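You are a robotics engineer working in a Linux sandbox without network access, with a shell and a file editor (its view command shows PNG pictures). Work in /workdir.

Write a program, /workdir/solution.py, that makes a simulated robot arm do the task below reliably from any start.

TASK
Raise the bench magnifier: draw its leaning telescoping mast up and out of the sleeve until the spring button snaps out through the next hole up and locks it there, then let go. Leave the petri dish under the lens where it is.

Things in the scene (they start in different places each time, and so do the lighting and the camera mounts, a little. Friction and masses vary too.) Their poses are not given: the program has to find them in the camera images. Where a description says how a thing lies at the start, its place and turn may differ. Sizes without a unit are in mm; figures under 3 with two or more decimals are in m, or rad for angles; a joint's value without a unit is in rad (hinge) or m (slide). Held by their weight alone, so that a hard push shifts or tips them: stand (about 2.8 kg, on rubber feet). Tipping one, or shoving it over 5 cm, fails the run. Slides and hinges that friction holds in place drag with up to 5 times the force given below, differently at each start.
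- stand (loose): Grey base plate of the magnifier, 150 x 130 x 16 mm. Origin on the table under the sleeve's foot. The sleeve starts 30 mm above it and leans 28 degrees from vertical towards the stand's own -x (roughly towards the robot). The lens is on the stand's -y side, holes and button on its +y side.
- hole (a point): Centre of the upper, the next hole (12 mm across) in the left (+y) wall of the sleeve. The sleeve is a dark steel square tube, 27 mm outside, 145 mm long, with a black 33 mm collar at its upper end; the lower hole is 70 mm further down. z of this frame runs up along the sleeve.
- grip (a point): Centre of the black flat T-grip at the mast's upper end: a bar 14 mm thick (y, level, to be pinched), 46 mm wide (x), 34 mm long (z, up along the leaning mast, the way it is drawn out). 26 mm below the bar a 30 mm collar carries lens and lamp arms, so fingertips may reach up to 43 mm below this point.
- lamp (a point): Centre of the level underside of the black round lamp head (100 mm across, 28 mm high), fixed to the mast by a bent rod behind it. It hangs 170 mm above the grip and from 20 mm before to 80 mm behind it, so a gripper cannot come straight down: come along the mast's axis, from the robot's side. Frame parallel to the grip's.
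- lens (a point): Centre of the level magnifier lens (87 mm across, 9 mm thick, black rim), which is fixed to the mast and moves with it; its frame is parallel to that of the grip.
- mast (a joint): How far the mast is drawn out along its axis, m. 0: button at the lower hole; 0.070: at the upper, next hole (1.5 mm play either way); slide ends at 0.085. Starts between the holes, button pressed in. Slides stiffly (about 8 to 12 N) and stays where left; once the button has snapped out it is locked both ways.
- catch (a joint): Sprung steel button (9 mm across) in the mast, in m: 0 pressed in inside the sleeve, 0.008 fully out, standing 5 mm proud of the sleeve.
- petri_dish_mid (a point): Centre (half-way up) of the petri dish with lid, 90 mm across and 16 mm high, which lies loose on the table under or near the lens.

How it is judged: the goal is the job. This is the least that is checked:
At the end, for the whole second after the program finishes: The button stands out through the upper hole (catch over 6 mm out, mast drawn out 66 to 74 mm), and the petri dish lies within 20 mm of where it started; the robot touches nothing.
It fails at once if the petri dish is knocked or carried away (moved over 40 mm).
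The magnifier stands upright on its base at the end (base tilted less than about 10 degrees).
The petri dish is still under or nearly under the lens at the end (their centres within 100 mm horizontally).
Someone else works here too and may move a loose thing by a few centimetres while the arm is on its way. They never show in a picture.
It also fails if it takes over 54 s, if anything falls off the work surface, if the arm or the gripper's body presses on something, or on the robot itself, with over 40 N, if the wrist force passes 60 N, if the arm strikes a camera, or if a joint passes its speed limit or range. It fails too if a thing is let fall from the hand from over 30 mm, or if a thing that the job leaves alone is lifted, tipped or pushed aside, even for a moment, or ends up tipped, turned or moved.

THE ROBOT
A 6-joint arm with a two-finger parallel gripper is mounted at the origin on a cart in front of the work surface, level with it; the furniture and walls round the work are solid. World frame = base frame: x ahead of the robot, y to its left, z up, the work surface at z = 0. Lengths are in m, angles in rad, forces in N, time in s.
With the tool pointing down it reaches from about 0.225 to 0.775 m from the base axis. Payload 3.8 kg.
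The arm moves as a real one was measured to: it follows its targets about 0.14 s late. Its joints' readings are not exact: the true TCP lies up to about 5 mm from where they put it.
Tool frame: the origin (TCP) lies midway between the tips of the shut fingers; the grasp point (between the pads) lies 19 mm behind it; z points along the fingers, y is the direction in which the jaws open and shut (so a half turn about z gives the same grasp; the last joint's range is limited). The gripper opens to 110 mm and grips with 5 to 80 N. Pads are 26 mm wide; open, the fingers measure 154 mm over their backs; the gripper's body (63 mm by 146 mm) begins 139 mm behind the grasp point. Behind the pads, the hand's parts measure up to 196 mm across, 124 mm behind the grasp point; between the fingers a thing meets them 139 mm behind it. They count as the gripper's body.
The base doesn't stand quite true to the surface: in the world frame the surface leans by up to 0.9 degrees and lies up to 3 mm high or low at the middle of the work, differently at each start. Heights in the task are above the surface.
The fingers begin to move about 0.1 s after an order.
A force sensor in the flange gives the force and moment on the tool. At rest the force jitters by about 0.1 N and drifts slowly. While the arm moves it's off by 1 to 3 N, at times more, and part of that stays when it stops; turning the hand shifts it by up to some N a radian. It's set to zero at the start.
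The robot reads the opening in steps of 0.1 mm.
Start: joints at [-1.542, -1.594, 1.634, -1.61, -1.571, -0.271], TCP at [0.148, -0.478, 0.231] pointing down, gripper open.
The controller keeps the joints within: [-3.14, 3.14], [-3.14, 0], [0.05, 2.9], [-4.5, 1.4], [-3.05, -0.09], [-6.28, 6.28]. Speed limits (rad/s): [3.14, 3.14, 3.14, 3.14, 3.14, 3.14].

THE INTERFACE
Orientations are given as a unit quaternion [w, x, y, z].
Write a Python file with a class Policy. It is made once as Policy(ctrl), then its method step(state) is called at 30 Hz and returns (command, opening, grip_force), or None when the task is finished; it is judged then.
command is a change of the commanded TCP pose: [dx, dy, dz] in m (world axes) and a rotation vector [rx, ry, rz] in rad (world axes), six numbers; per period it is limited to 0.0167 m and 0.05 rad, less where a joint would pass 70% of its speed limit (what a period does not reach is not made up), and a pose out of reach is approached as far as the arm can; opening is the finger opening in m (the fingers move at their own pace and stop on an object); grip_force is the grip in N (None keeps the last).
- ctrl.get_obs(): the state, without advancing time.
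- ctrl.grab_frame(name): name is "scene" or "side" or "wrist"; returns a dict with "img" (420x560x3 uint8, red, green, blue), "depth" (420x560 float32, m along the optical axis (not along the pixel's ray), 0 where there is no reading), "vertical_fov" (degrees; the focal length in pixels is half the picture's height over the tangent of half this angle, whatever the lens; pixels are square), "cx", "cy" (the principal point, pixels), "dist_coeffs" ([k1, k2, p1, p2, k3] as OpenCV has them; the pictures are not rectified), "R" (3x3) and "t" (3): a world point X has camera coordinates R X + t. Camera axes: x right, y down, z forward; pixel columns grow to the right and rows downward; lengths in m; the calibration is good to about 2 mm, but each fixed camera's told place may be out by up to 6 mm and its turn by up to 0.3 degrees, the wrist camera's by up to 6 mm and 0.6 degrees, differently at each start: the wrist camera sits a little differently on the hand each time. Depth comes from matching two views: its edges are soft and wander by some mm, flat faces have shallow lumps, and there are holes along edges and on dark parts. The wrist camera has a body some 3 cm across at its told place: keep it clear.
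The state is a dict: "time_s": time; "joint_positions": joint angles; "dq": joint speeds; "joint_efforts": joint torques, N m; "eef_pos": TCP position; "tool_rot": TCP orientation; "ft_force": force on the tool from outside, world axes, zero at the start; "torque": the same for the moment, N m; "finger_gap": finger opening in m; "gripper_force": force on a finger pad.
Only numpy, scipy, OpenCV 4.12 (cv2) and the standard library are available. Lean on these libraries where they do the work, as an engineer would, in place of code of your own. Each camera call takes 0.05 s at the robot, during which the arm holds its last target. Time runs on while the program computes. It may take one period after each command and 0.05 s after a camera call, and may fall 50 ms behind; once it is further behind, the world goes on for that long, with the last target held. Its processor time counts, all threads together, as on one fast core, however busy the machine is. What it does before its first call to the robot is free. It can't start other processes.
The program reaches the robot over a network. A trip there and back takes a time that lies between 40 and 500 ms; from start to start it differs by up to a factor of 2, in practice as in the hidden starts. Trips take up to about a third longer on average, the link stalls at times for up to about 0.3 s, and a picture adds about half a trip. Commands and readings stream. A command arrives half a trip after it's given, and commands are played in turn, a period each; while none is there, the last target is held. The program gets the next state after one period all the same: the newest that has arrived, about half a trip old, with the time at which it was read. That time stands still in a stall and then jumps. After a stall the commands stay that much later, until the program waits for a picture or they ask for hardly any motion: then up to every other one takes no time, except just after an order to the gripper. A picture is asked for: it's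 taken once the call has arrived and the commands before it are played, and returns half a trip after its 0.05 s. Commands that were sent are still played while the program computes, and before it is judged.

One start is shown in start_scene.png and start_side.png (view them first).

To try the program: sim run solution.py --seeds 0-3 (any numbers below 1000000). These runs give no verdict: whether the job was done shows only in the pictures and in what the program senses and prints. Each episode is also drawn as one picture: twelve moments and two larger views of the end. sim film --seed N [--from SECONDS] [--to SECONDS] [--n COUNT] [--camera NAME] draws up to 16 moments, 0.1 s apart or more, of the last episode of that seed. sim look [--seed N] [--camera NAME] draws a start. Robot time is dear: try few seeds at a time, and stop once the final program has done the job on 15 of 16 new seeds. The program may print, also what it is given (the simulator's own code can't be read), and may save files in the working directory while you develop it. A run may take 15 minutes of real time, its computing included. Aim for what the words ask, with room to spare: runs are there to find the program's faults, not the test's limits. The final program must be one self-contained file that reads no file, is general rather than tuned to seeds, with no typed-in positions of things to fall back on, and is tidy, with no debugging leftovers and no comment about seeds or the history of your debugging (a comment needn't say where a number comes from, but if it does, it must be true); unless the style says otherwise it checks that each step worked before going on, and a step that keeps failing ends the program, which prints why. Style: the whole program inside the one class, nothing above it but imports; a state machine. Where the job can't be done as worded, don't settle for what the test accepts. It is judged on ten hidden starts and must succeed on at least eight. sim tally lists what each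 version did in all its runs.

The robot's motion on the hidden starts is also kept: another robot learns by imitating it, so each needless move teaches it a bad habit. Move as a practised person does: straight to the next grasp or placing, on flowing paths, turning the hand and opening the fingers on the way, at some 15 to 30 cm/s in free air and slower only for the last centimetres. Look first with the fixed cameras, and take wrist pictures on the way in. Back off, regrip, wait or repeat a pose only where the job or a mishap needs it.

View /workdir/start_scene.png

View /workdir/start_side.png

```bash
cd /workdir; ls -la; sim --help; sim run --help; sim look --help; sim film --help; nproc; python3 -c "import sys;print(sys.version)"; python3 -c "import matplotlib"
```

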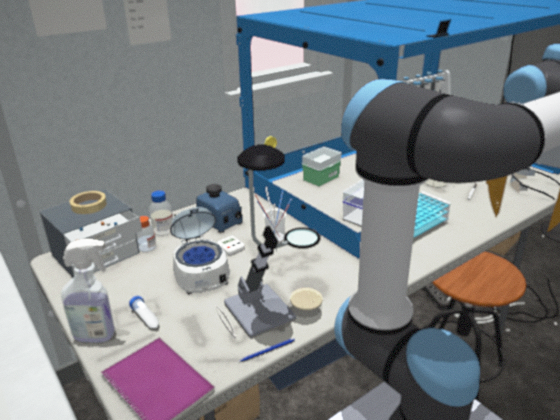

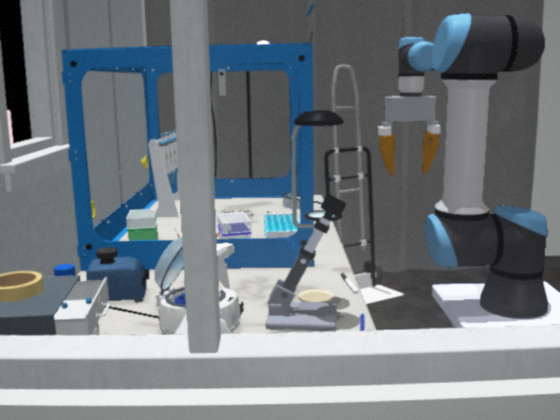

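```text
total 748
drwxr-xr-x  3 agent agent   4096 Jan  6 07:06 .
drwxr-xr-x 23 root  root    4096 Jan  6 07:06 ..
drwxr-xr-x  2 agent agent   4096 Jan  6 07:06 pics
-rw-r--r--  1 agent agent 402235 Jan  1  1970 start_scene.png
-rw-r--r--  1 agent agent 347659 Jan  1  1970 start_side.png
usage: sim [-h] {run,look,film,tally} ...

positional arguments:
  {run,look,film,tally}

options:
  -h, --help            show this help message and exit
usage: sim run [-h] [--seeds SEEDS] [--film] program

positional arguments:
  program

options:
  -h, --help     show this help message and exit
  --seeds SEEDS
  --film
usage: sim look [-h] [--seed SEED] [--camera CAMERA]

options:
  -h, --help       show this help message and exit
  --seed SEED
  --camera CAMERA
usage: sim film [-h] [--seed SEED] [--from START] [--to STOP] [--n N]
                [--camera CAMERA]

options:
  -h, --help       show this help message and exit
  --seed SEED
  --from START
  --to STOP
  --n N
  --camera CAMERA
4
3.13.15 (main, Aug  5 2026, 12:25:43) [GCC 15.3.0]
Traceback (most recent call last):
  File "<string>", line 1, in <module>
    import matplotlib
ModuleNotFoundError: No module named 'matplotlib'
```

```bash
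cd /workdir; mkdir -p data; cat > probe.py <<'E'
import numpy as np, pickle, time, os
class Policy:
    def __init__(s, ctrl):
        s.c=ctrl
    def step(s, st):
        d={'st':st}
        for n in ('scene','side','wrist'):
            d[n]=s.c.grab_frame(n); print(n, s.c.get_obs()['time_s'])
        k=len([f for f in os.listdir('/workdir/data') if f.startswith('p')])
        pickle.dump(d,open(f'/workdir/data/p{k}.pkl','wb'))
        if k==0:
            print(st)
            for n in ('scene','side','wrist'):
                print({a:b for a,b in d[n].items() if a not in('img','depth')})
        return None
E
sim run probe.py --seeds 0-5; ls data pics; sim tally
```

```text
seed 0: ran (2.61 s)
  peaks (forces smoothed over 0.04 s; joint_speed as a share of its limit): {'wrist_N': 0.03, 'joint_speed': 0.0}
  printed:
    scene 0.2667
    side 0.7417
    wrist 1.1833
seed 1: ran (3.35 s)
  peaks (forces smoothed over 0.04 s; joint_speed as a share of its limit): {'wrist_N': 0.03, 'joint_speed': 0.0}
  printed:
    scene 0.475
    side 1.1583
    wrist 1.8417
seed 2: ran (2.43 s)
  peaks (forces smoothed over 0.04 s; joint_speed as a share of its limit): {'wrist_N': 0.03, 'joint_speed': 0.0}
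  printed:
    scene 0.275
    side 0.6333
    wrist 1.0167
    {'time_s': 0.0, 'joint_positions': array([-1.542288, -1.594296,  1.6338  , -1.610304, -1.5708  , -0.271296]), 'dq': array([-0.00075546, -0.00075921,  0.00061074,  0.00133065,  0.00088959,
           -0.00096308]), 'joint_efforts': array([-1.98128195e-01, -2.29861191e+01, -2.46169232e+01, -2.90501303e+00,
           -1.33493756e-02, -3.12223035e-02]), 'eef_pos': array([ 0.14767515, -0.47769368,  0.23110148]), 'tool_rot': array([-3.14528232e-07,  5.93576757e-01,  8.04777381e-01, -2.57823386e-06]), 'ft_force': array([0., 0., 0.]), 'torque': array([-0.00020417,  0.00193218,  0.00145705]), 'gripper_force': 0.0, 'finger_gap': 0.11055000000000001}
    {'vertical_fov': 45.741516071400426, 'cx': 273.5155043714674, 'cy': 203.67954113659684, 'dist_coeffs': array([0.01296017, 0.        , 0.        , 0.        , 0.        ]), 'R': array([[-0.59095607, -0.80665511, -0.0088569 ],
           [-0.39944456,  0.30213679, -0.86553879],
           [ 0.70086729, -0.50795756, -0.50076357]]), 't': array([0.26034463, 0.4322061 , 0.94314898])}
    {'vertical_fov': 39.58942109982568, 'cx': 280.2725896620206, 'cy': 204.60696148091088, 'dist_coeffs': array([-0.09551374,  0.        ,  0.        ,  0.        ,  0.        ]), 'R': array([[-0.99939547,  0.02307766, -0.02600212],
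           [ 0.03037953,  0.21602208, -0.97591575],
           [-0.01690482, -0.97611571, -0.21659258]]), 't': array([0.54846902, 0.23999567, 1.34419849])}
    {'vertical_fov': 59.74793821622239, 'cx': 283.5391317010207, 'cy': 214.19051058784413, 'dist_coeffs': array([-0.03216375,  0.        ,  0.        ,  0.        ,  0.        ]), 'R': array([[-9.55309058e-01, -2.95608858e-01, -8.59600592e-05],
           [-2.88777374e-01,  9.33169750e-01,  2.14013657e-01],
           [-6.31841176e-02,  2.04474008e-01, -9.76830665e-01]]), 't': array([0.01464671, 0.46070048, 0.56309235])}
seed 3: ran (2.72 s)
  peaks (forces smoothed over 0.04 s; joint_speed as a share of its limit): {'wrist_N': 0.04, 'joint_speed': 0.0}
  printed:
    scene 0.3167
    side 0.8083
    wrist 1.275
seed 4: ran (2.48 s)
  peaks (forces smoothed over 0.04 s; joint_speed as a share of its limit): {'wrist_N': 0.02, 'joint_speed': 0.0}
  printed:
    scene 0.2833
    side 0.675
    wrist 1.075
seed 5: ran (2.68 s)
  peaks (forces smoothed over 0.04 s; joint_speed as a share of its limit): {'wrist_N': 0.03, 'joint_speed': 0.0}
  printed:
    scene 0.325
    side 0.775
    wrist 1.2417
6 run
data:
p0.pkl
p1.pkl
p2.pkl
p3.pkl
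p4.pkl
p5.pkl

pics:
version 1, probe.py: 6 runs, on seeds 0-5; peak wrist force 0 N, highest fall 0 mm, largest shift of a thing to be left alone 0 mm
The program as it stands hasn't run.
```

```bash
cd /workdir; cat > v.py <<'E'
import pickle,numpy as np,cv2
from scipy.spatial.transform import Rotation as Ro
for cam in ('scene','side'):
    ims=[];ds=[]
    for k in range(6):
        d=pickle.load(open(f'data/p{k}.pkl','rb'));f=d[cam]
        print(cam,-f['R'].T@f['t'],f['vertical_fov'],f['dist_coeffs'][0])
        ims.append(f['img'][:,:,::-1]);
        c=cv2.applyColorMap(np.clip((f['depth']-.8)/1.0*255,0,255).astype('u1'),cv2.COLORMAP_TURBO);c[f['depth']==0]=0;ds.append(c)
    cv2.imwrite(cam+'.png',np.vstack([np.hstack(ims[:3]),np.hstack(ims[3:])]))
    cv2.imwrite(cam+'_d.png',np.vstack([np.hstack(ds[:3]),np.hstack(ds[3:])]))
for k in range(6):
    d=pickle.load(open(f'data/p{k}.pkl','rb'));f=d['wrist'];st=d['st']
    R=Ro.from_quat(np.roll(st['tool_rot'],-1)).as_matrix()
    print(R.T@(-f['R'].T@f['t']-st['eef_pos']),(f['R']@R).round(3),f['vertical_fov'])
print(R)
cv2.imwrite('w.png',f['img'][:,:,::-1])
E
python3 v.py
```

View /workdir/scene.png

View /workdir/side.png

View /workdir/scene_d.png

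View /workdir/side_d.png

View /workdir/w.png

```text
scene [-0.33452765  0.55850263  0.84869165] 45.741516071400426 0.012960174719512503
scene [-0.3352886   0.5753518   0.83706527] 45.741516071400426 0.012960174719512503
scene [-0.32740681  0.56058657  0.84462926] 45.741516071400426 0.012960174719512503
scene [-0.30096926  0.58669382  0.84902778] 45.741516071400426 0.012960174719512503
scene [-0.30861359  0.59209308  0.86967612] 45.741516071400426 0.012960174719512503
scene [-0.32049083  0.58442941  0.84545457] 45.741516071400426 0.012960174719512503
side [0.56356993 1.24759152 0.53962034] 39.58942109982568 -0.09551374109062677
side [0.53411941 1.24841709 0.52673765] 39.58942109982568 -0.09551374109062677
side [0.54244678 1.2488871  0.52184774] 39.58942109982568 -0.09551374109062677
side [0.56649205 1.25862756 0.52991799] 39.58942109982568 -0.09551374109062677
side [0.55361111 1.26087159 0.53145765] 39.58942109982568 -0.09551374109062677
side [0.57099823 1.24122903 0.53317084] 39.58942109982568 -0.09551374109062677
[-0.07053293  0.01476232 -0.22034934] [[-0.    -1.     0.   ]
 [ 0.977 -0.    -0.214]
 [ 0.214  0.     0.977]] 59.74793821622239
[-0.07053957  0.01475869 -0.2203415 ] [[-0.    -1.     0.   ]
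 [ 0.977 -0.    -0.214]
 [ 0.214  0.     0.977]] 59.74793821622239
[-0.0705432   0.01475515 -0.22034546] [[-0.    -1.     0.   ]
 [ 0.977 -0.    -0.214]
 [ 0.214  0.     0.977]] 59.74793821622239
[-0.07054187  0.01476221 -0.22034392] [[-0.    -1.     0.   ]
 [ 0.977 -0.    -0.214]
 [ 0.214  0.     0.977]] 59.74793821622239
[-0.0705459   0.01476204 -0.22034628] [[-0.    -1.     0.   ]
 [ 0.977 -0.    -0.214]
 [ 0.214  0.     0.977]] 59.74793821622239
[-0.07053267  0.01476463 -0.22034595] [[-0.    -1.     0.   ]
 [ 0.977 -0.    -0.214]
 [ 0.214  0.     0.977]] 59.74793821622239
[[-2.95333267e-01  9.55394296e-01 -3.56705512e-06]
 [ 9.55394296e-01  2.95333267e-01 -3.77637250e-06]
 [-2.55445470e-06 -4.52323254e-06 -1.00000000e+00]]
```

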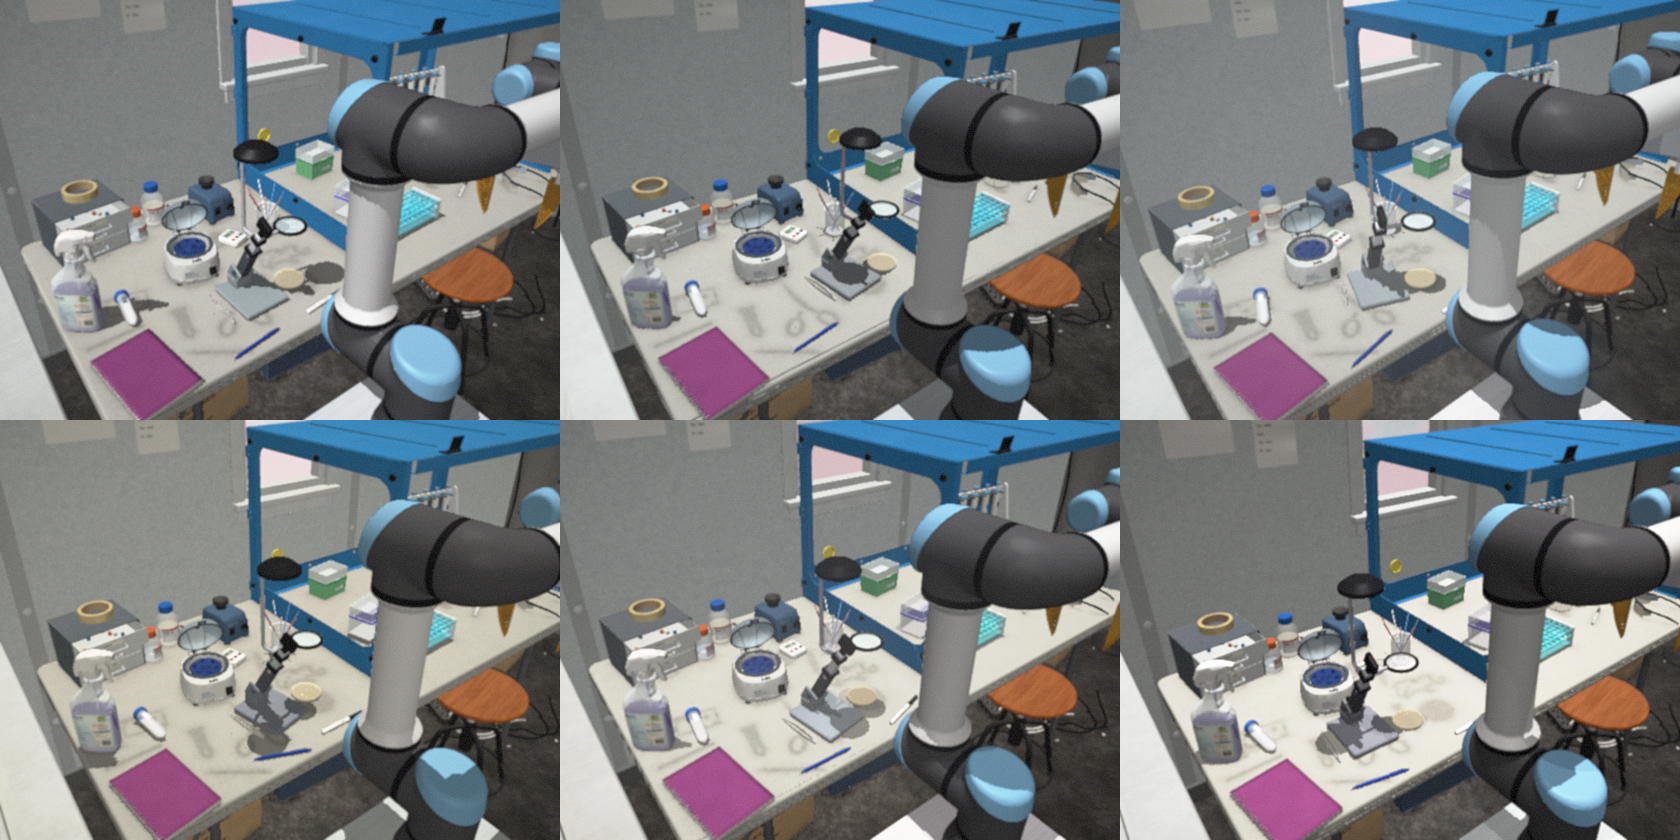

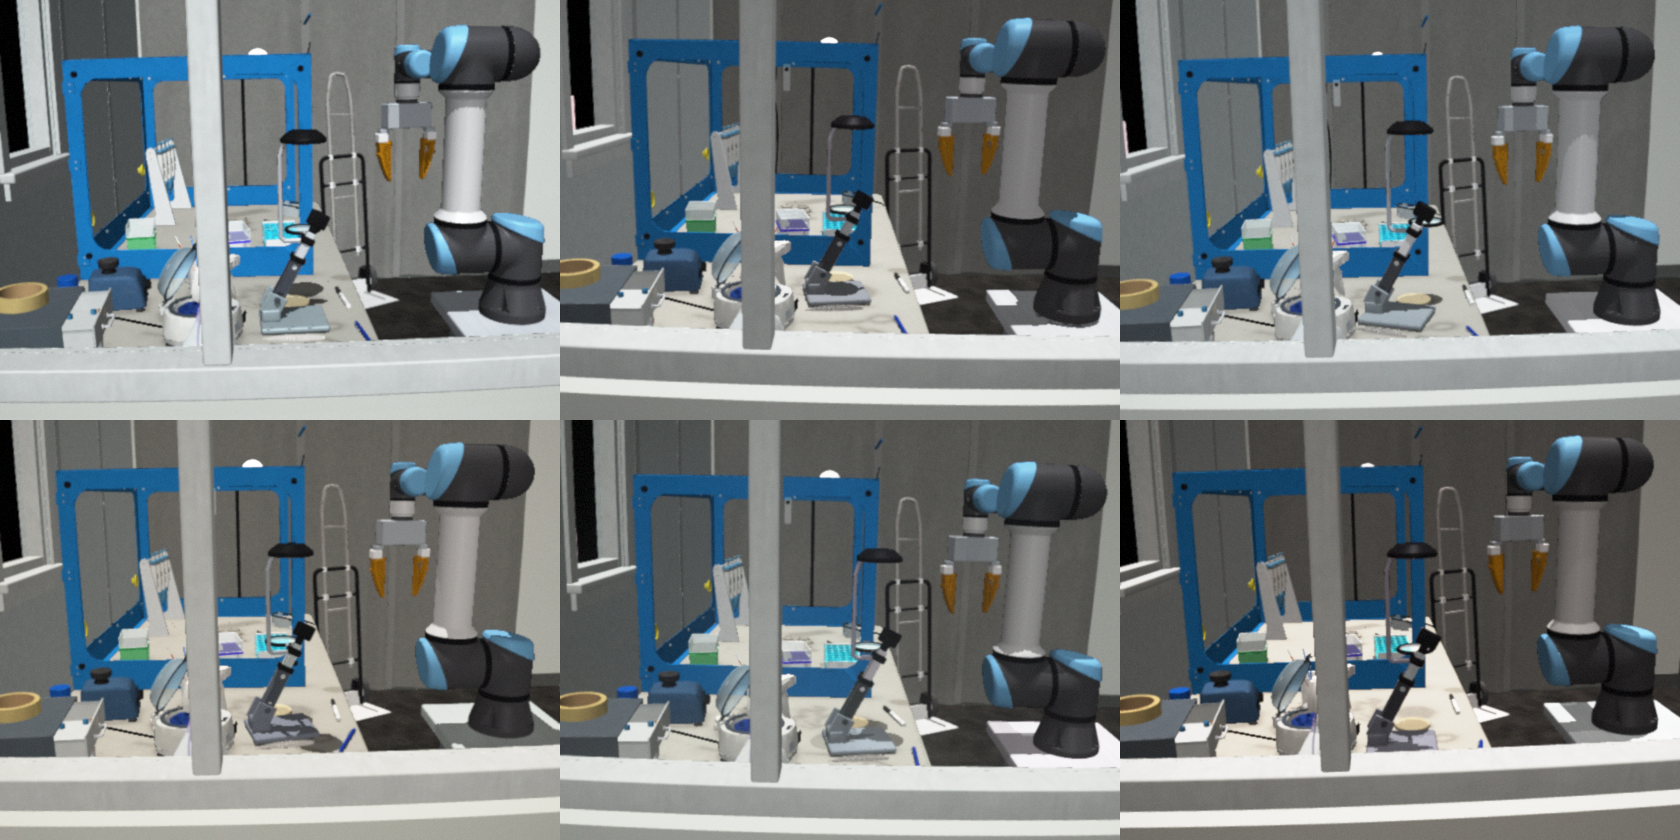

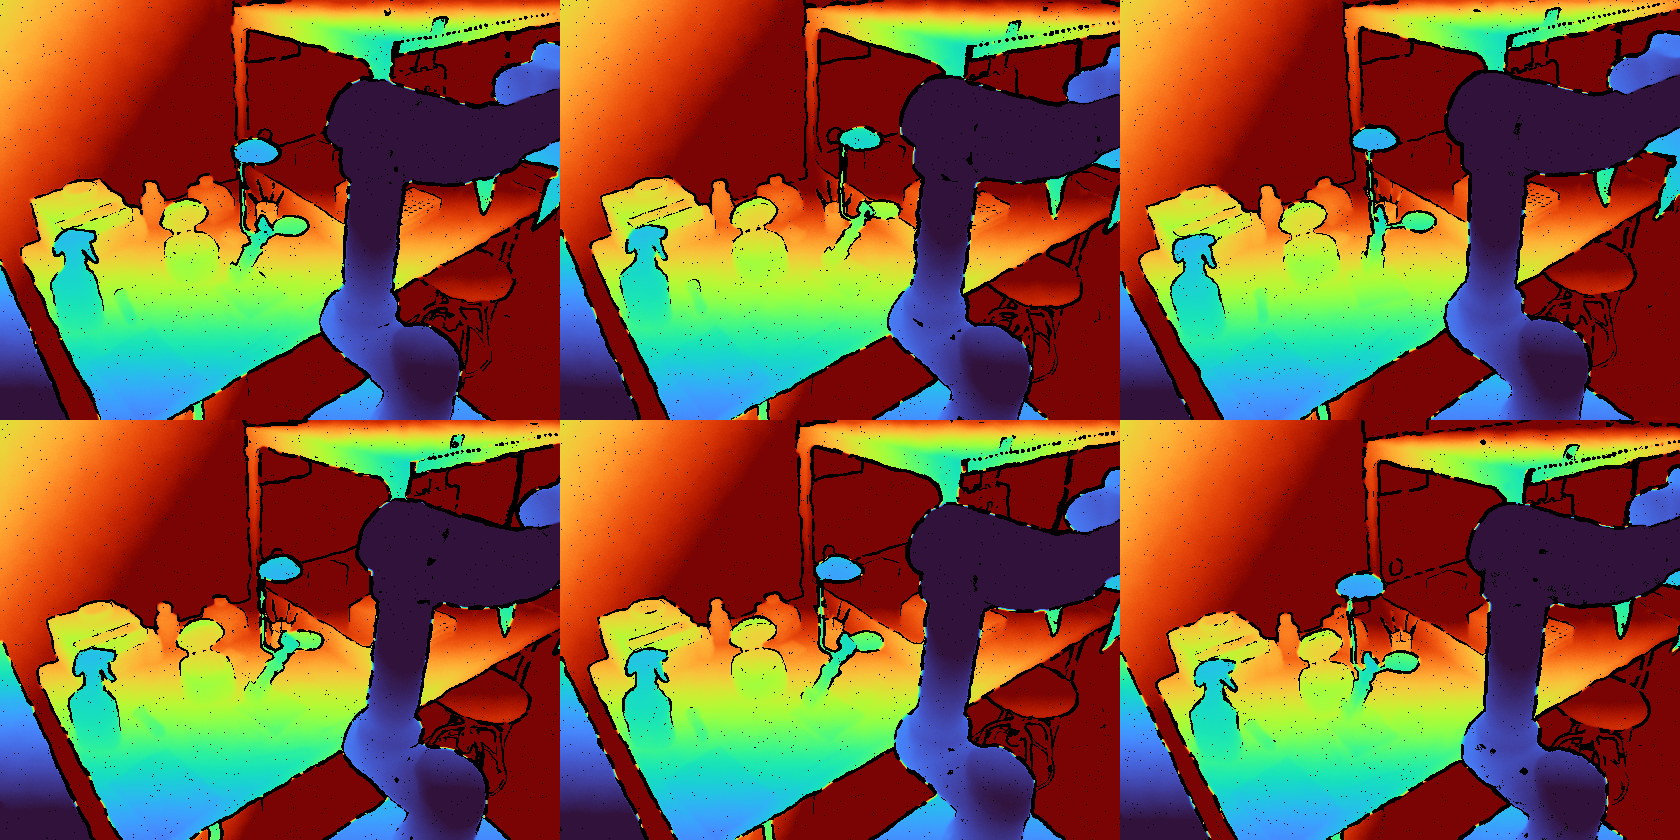

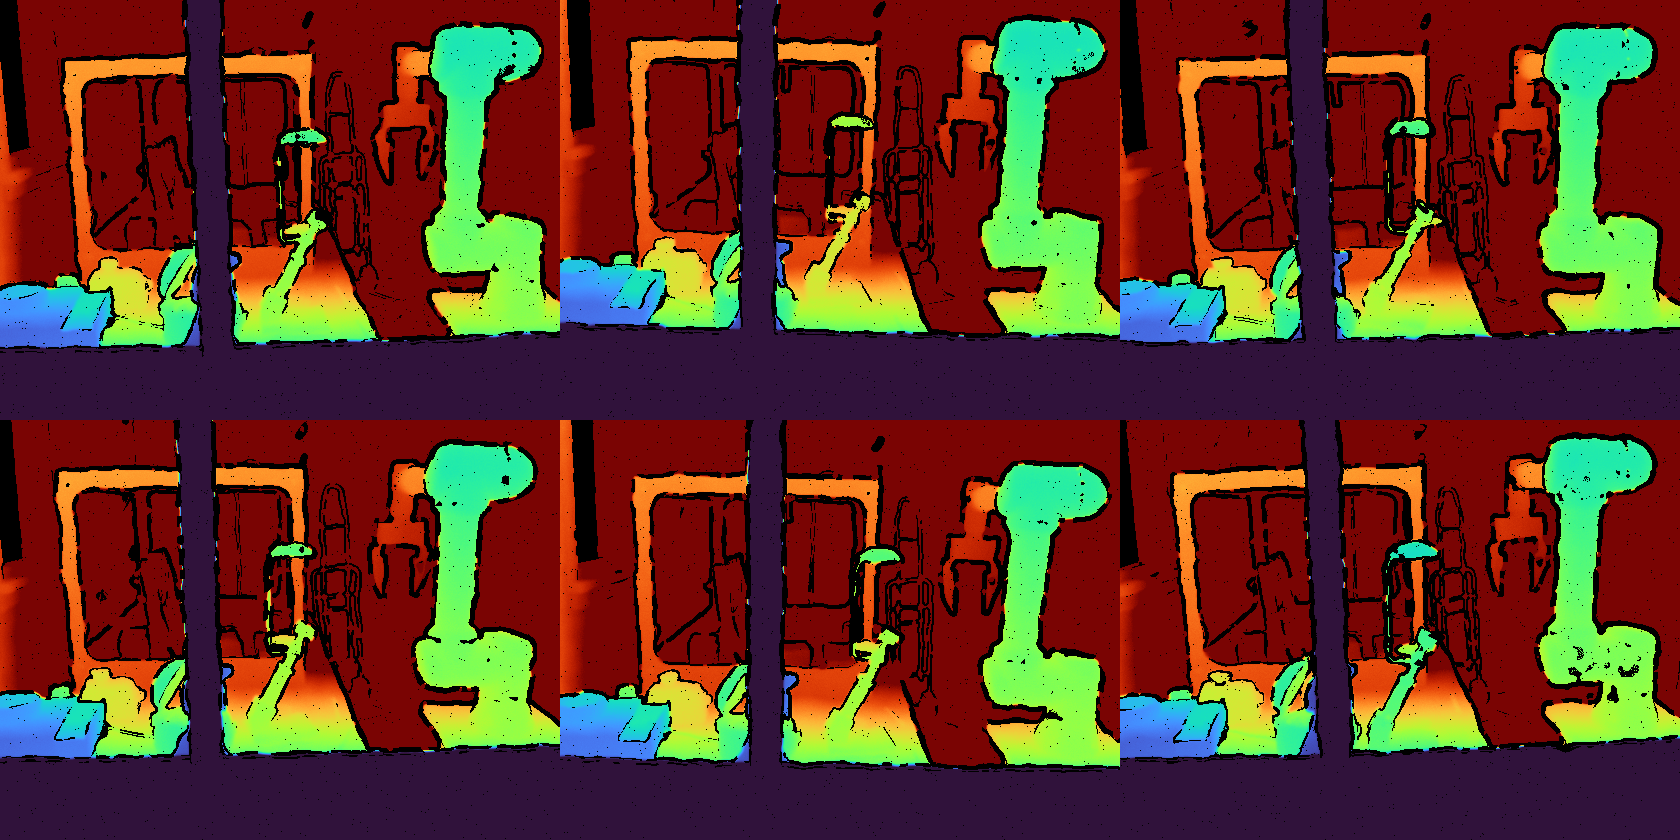

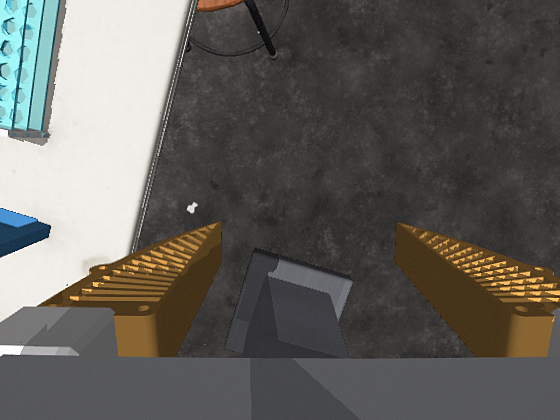

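```bash
cd /workdir; cat > u.py <<'E'
import pickle,numpy as np,cv2
from scipy.spatial.transform import Rotation as Ro
def K(f):
    F=210/np.tan(np.radians(f['vertical_fov'])/2);return np.array([[F,0,f['cx']],[0,F,f['cy']],[0,0,1]])
def cloud(f):
    v,u=np.nonzero(f['depth']>0)
    n=cv2.undistortPoints(np.c_[u,v].astype('f4')[:,None],K(f),f['dist_coeffs'])[:,0]
    z=f['depth'][v,u]
    return (np.c_[n*z[:,None],z]-f['t'])@f['R'],f['img'][v,u]
def proj(f,X):
    return cv2.projectPoints(np.asarray(X,float).reshape(-1,3),cv2.Rodrigues(f['R'])[0],f['t'],K(f),f['dist_coeffs'])[0][:,0]
def ortho(P,C,a,b,ra,rb,s=1500,r=1):
    im=np.full((int((rb[1]-rb[0])*s),int((ra[1]-ra[0])*s),3),255,'u1')
    for x in np.arange(np.ceil(ra[0]/.05)*.05,ra[1],.05):
        cv2.line(im,(int((x-ra[0])*s),0),(int((x-ra[0])*s),9999),(220,220,220));cv2.putText(im,f'{x:.2f}',(int((x-ra[0])*s),12),0,.35,(0,0,0))
    for x in np.arange(np.ceil(rb[0]/.05)*.05,rb[1],.05):
        cv2.line(im,(0,int((rb[1]-x)*s)),(9999,int((rb[1]-x)*s)),(220,220,220));cv2.putText(im,f'{x:.2f}',(0,int((rb[1]-x)*s)),0,.35,(0,0,0))
    for p,c in zip(P,C): cv2.circle(im,(int((p[a]-ra[0])*s),int((rb[1]-p[b])*s)),r,tuple(int(x) for x in c),-1)
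    return im
E
cat > v2.py <<'E'
from u import *
rows=[]
for cam,box in(('scene',(200,120,360,330)),('side',(230,110,390,345))):
    ims=[]
    for k in (0,2,5):
        f=pickle.load(open(f'data/p{k}.pkl','rb'))[cam]
        ims.append(cv2.resize(f['img'][box[1]:box[3],box[0]:box[2],::-1],None,fx=4,fy=4,interpolation=cv2.INTER_CUBIC))
    cv2.imwrite(cam+'.png',np.hstack(ims))
for k in (0,2,5):
    d=pickle.load(open(f'data/p{k}.pkl','rb'));Ps=[];Cs=[]
    for cam,c in(('scene',(0,0,255)),('side',(255,0,0))):
        P,C=cloud(d[cam]);m=(P[:,0]>.3)&(P[:,0]<.7)&(abs(P[:,1])<.25)&(P[:,2]>.008)&(P[:,2]<.55)
        Ps.append(P[m]);Cs.append(np.tile(c,(m.sum(),1)))
    P=np.vstack(Ps);C=np.vstack(Cs)
    rows.append(np.vstack([ortho(P,C,0,2,(.3,.7),(0,.5)),ortho(P,C,0,1,(.3,.7),(-.25,.2))]))
cv2.imwrite('o.png',np.hstack(rows))
E
python3 v2.py
```

View /workdir/scene.png

View /workdir/side.png

View /workdir/o.png

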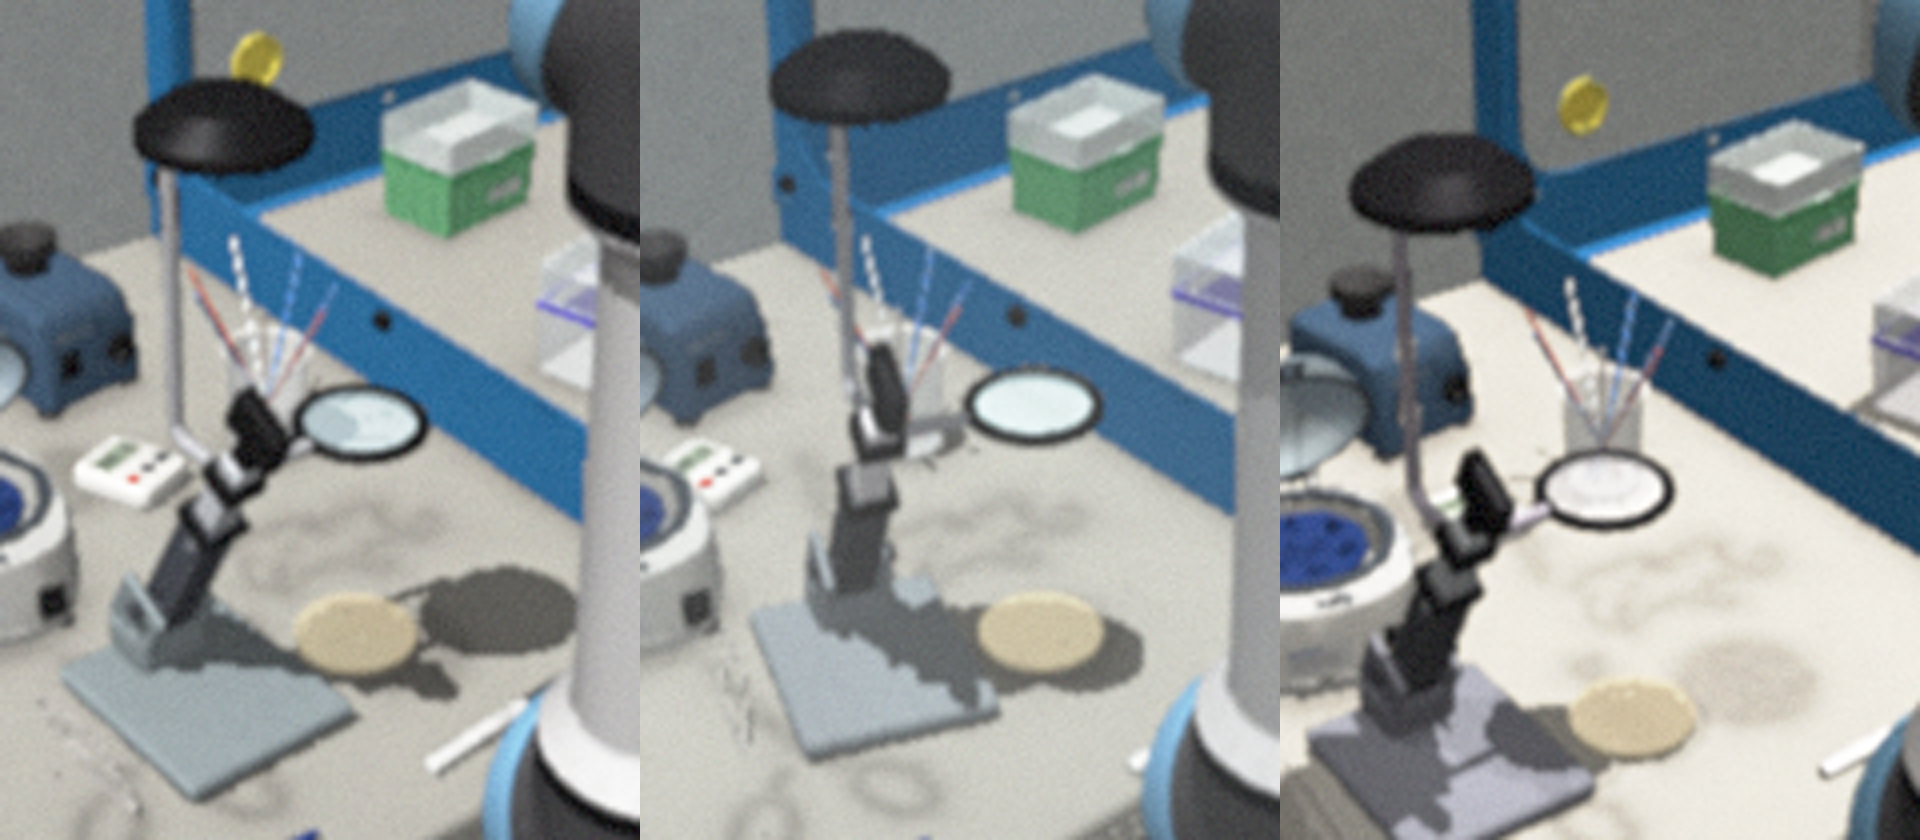

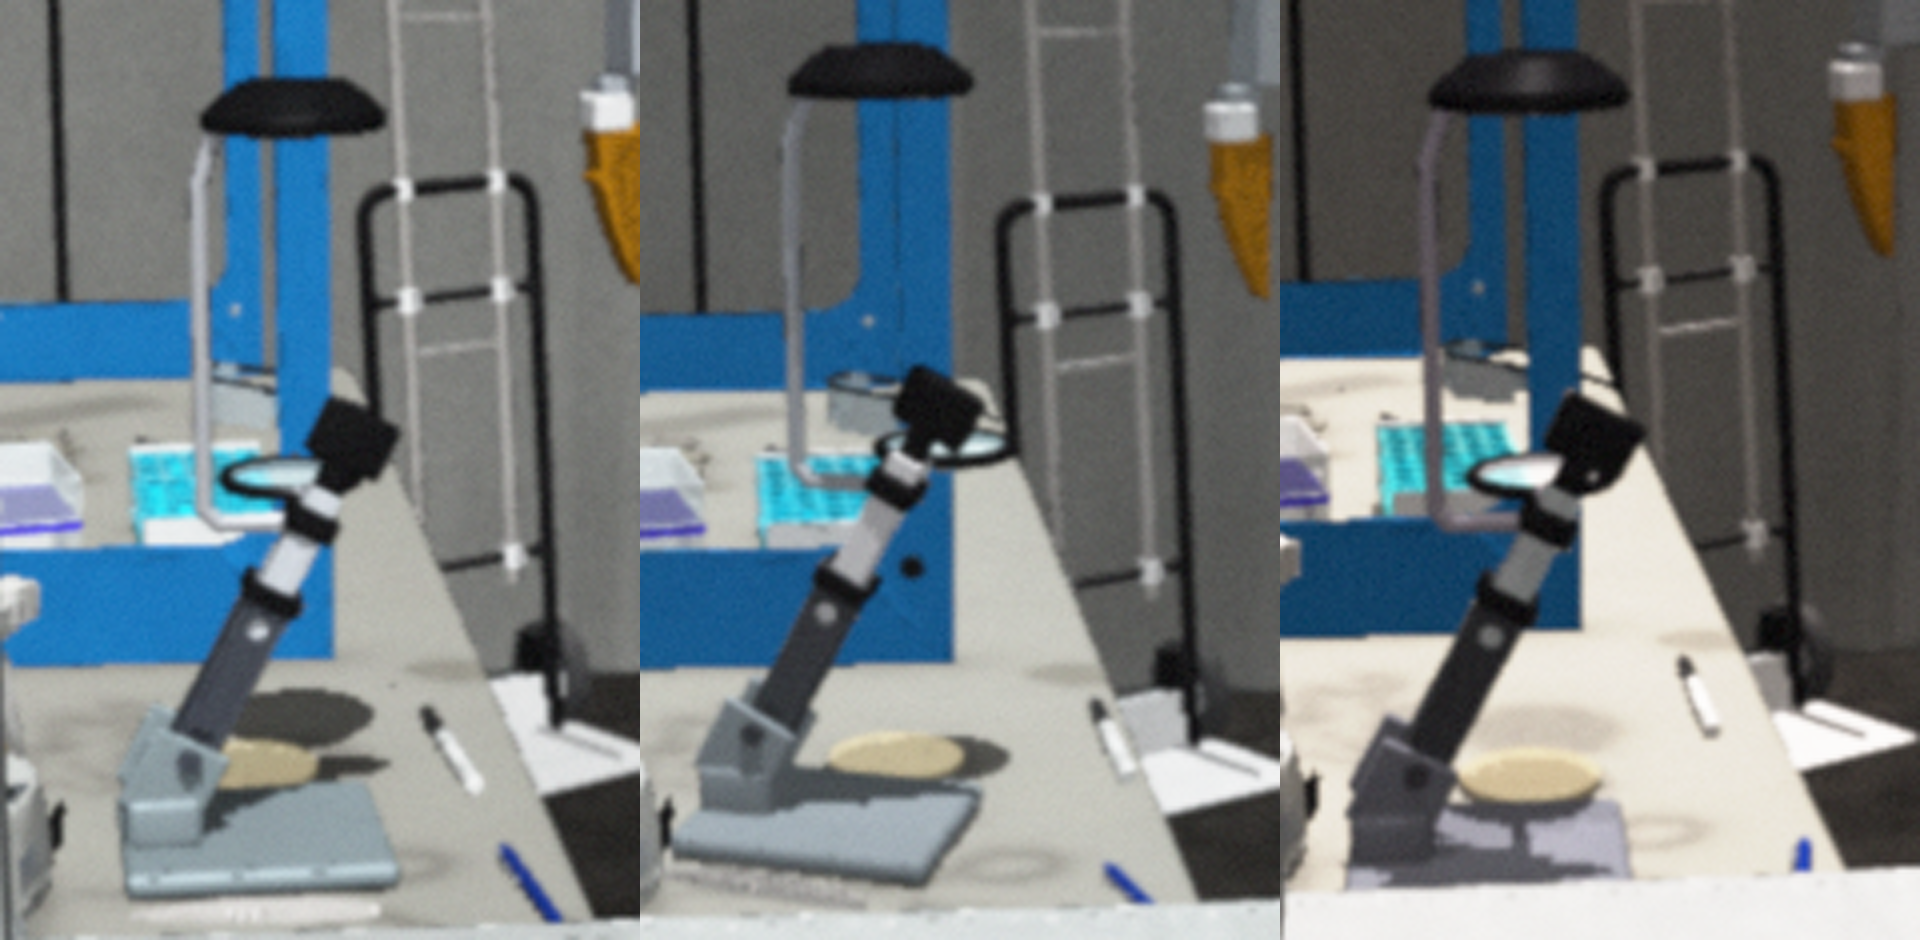

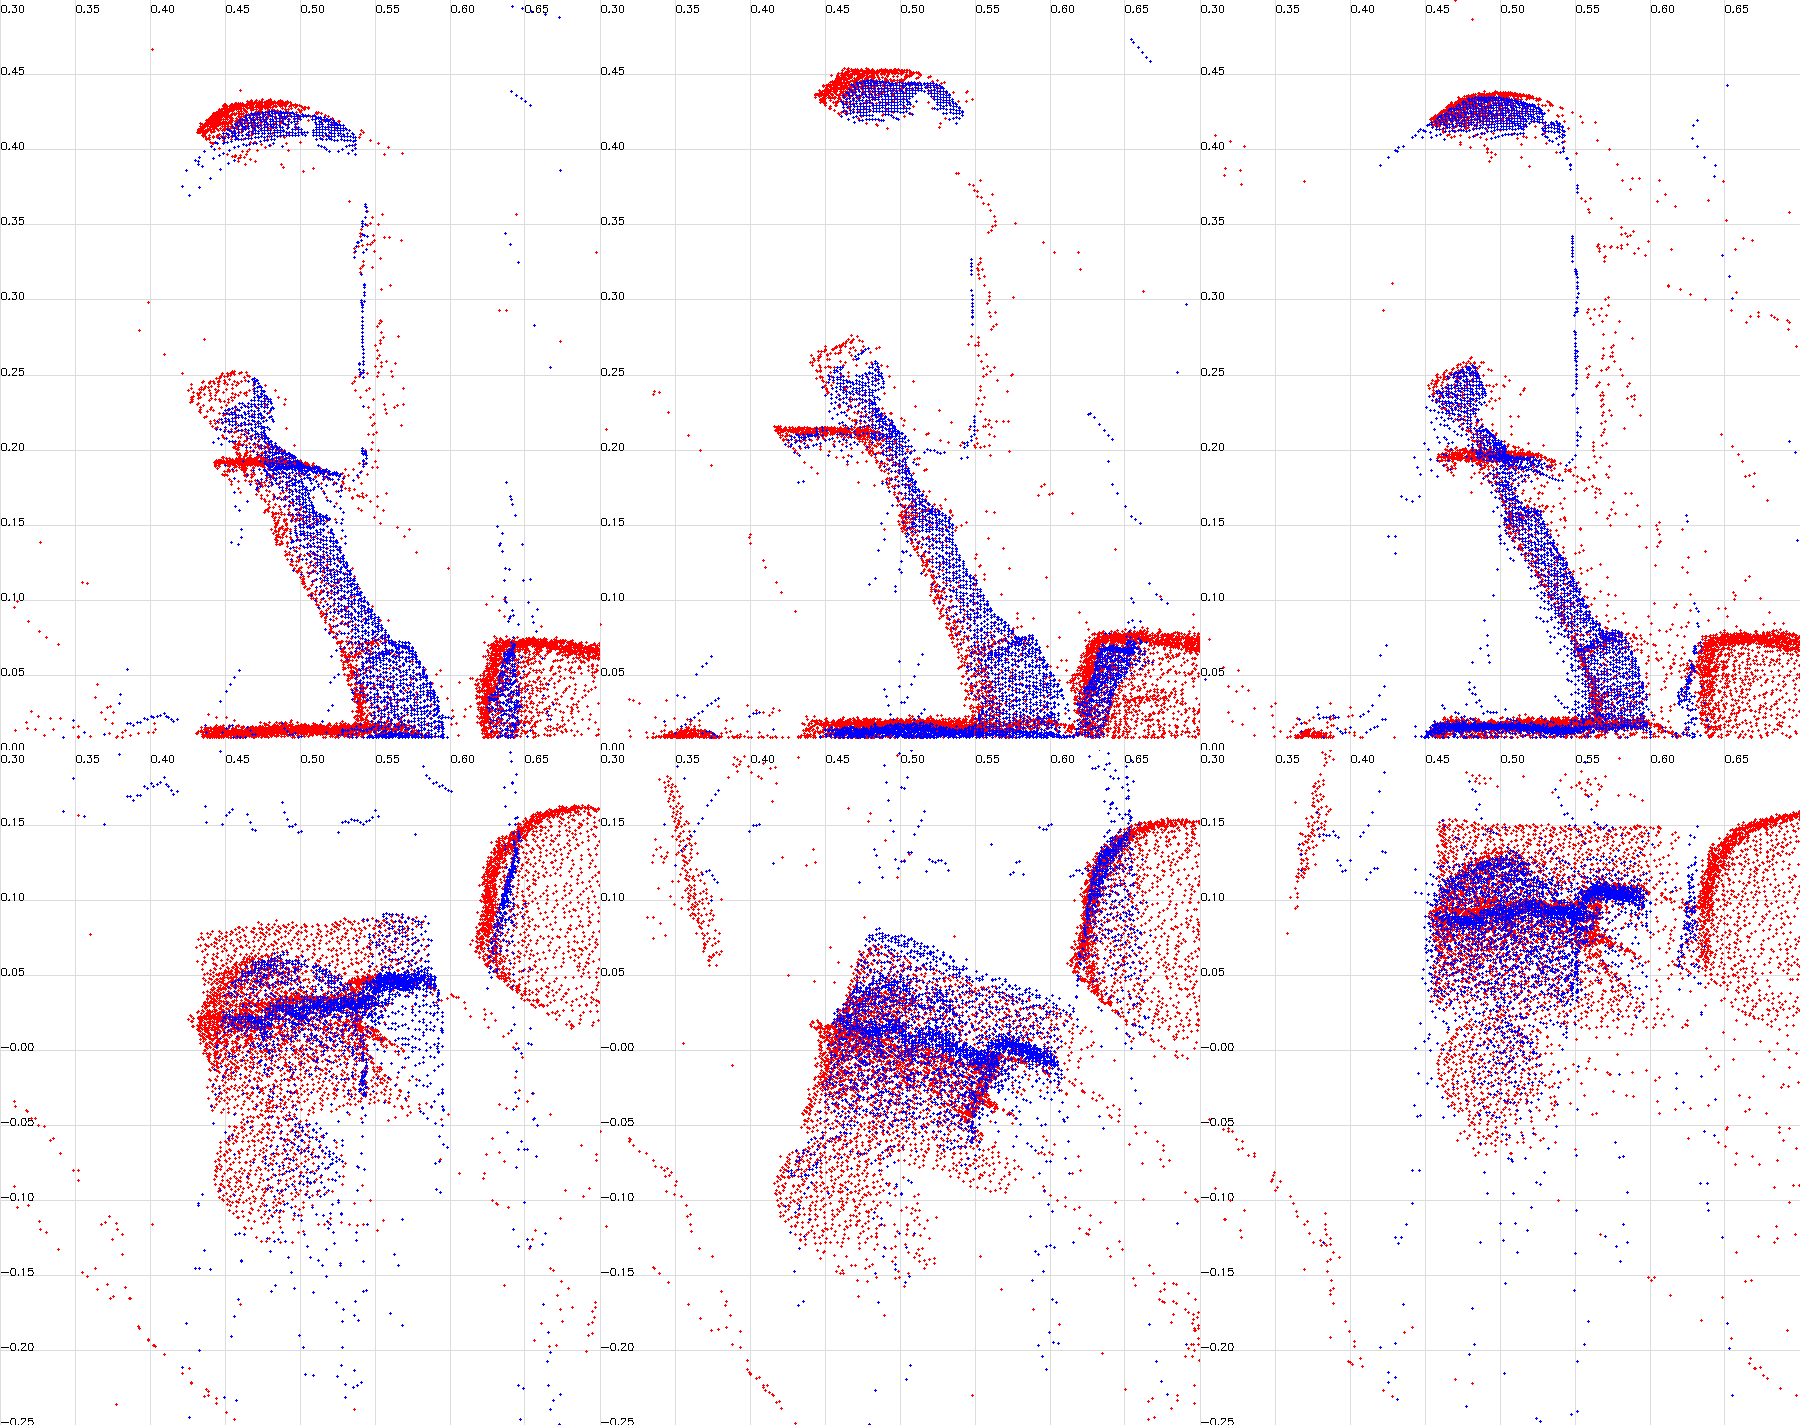

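```bash
cd /workdir; cat > v3.py <<'E'
from u import *
from scipy.optimize import least_squares
d=pickle.load(open(f'data/p0.pkl','rb'))
P,C=map(np.vstack,zip(*[cloud(d[c]) for c in('scene','side','wrist')]))
m=(P[:,2]>.1)&(P[:,2]<.9);P=P[m];C=cv2.applyColorMap((P[:,2:]/.9*255).astype('u1'),cv2.COLORMAP_TURBO)[:,0]
cv2.imwrite('o.png',ortho(P,C,0,1,(-.4,1.1),(-.9,.6),s=700,r=0))
T=np.radians(28);a=np.array([-np.sin(T),0,np.cos(T)]);e=np.array([np.cos(T),0,np.sin(T)])
def box(p,c,h):
    q=abs(p-c)-h;return np.linalg.norm(np.maximum(q,0),axis=1)+np.minimum(q.max(1),0)
def cyl(p,c,r,h):
    return box(np.c_[np.hypot(*(p-c)[:,:2].T),p[:,2]-c[2]],0,np.array([r,h]))
def loc(P,x): return (P-x[:3])@Ro.from_euler('z',x[3]).as_matrix()
def sdf(P,x,g):
    p=loc(P,x);s=x[4];q=p-[0,0,.03];q=np.c_[q@e,q[:,1],q@a];G=np.array([0,0,.03])+s*a
    L=p-G-[.03,0,.17]
    lamp=(np.linalg.norm((L-[0,0,g[4]])/[.05,.05,g[5]],axis=1)-1)*.03
    return np.min([box(p,np.array([g[0],0,.008]),np.array([.075,.065,.008])),box(q,np.array([0,0,.0725]),np.array([.0135,.0135,.0725])),
      box(q,np.array([0,0,s/2]),np.array([.011,.011,s/2-.03])),box(q,np.array([0,0,s]),np.array([.023,.007,.017])),cyl(p,G+g[1:4],.0435,.0045),np.maximum(lamp,-L[:,2])],axis=0)
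g=np.array([-.05,.01,-.1,-.04,0,.028])
Ps=[];xs=[]
for k in range(6):
    d=pickle.load(open(f'data/p{k}.pkl','rb'))
    for cam in('scene',):
        P,C=cloud(d[cam]);m=(P[:,0]>.3)&(P[:,0]<.62)&(abs(P[:,1])<.25)&(P[:,2]>.009)&(P[:,2]<.5);P=P[m]
        L=P[P[:,2]>.39];c=np.median(L,0);s=(np.percentile(L[:,2],95)-.028-.17-.03)/a[2]
        best=None
        for y in(-.4,0,.4):
            r=.03+a[0]*s
            x=least_squares(lambda x:sdf(P[::3],x,g),[c[0]+.01-r*np.cos(y),c[1]-r*np.sin(y),0,y,s],loss='cauchy',f_scale=.004,x_scale=[1,1,1,10,1])
            if best is None or x.cost<best.cost:best=x
        Ps.append(P);xs.append(best.x)
r=least_squares(lambda z:np.concatenate([sdf(P,z[6+5*i:11+5*i],z[:6]) for i,P in enumerate(Ps)]),np.r_[g,np.ravel(xs)],loss='cauchy',f_scale=.002)
print(r.x[:6].round(4));X=r.x[6:].reshape(-1,5);print(X.round(4))
Q=[];Cs=[]
for P,x in zip(Ps,X):
    p=loc(P,x); Q.append(p-np.where(p[:,2:]>.172,(x[4]-.24)*a,0))
Q=np.vstack(Q);C=np.zeros((len(Q),3))
cv2.imwrite('o2.png',np.hstack([ortho(Q,C,0,2,(-.17,.07),(0,.47),s=2500,r=0),ortho(Q,C,1,2,(-.17,.1),(0,.47),s=2500,r=0)]))
E
python3 v3.py
```

View /workdir/o.png

View /workdir/o2.png

```text
[-0.0524  0.0208 -0.0977 -0.0372 -0.0009  0.0318]
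[[ 5.617e-01  2.860e-02 -3.000e-03  1.346e-01  2.331e-01]
 [ 5.850e-01 -6.830e-02 -5.000e-04  2.971e-01  2.358e-01]
 [ 5.772e-01 -3.390e-02  1.100e-03 -3.185e-01  2.525e-01]
 [ 5.749e-01  1.800e-02 -2.800e-03  3.130e-01  2.283e-01]
 [ 5.436e-01  1.910e-02  4.600e-03  1.783e-01  2.487e-01]
 [ 5.860e-01  8.310e-02  8.000e-04 -2.140e-02  2.349e-01]]
```

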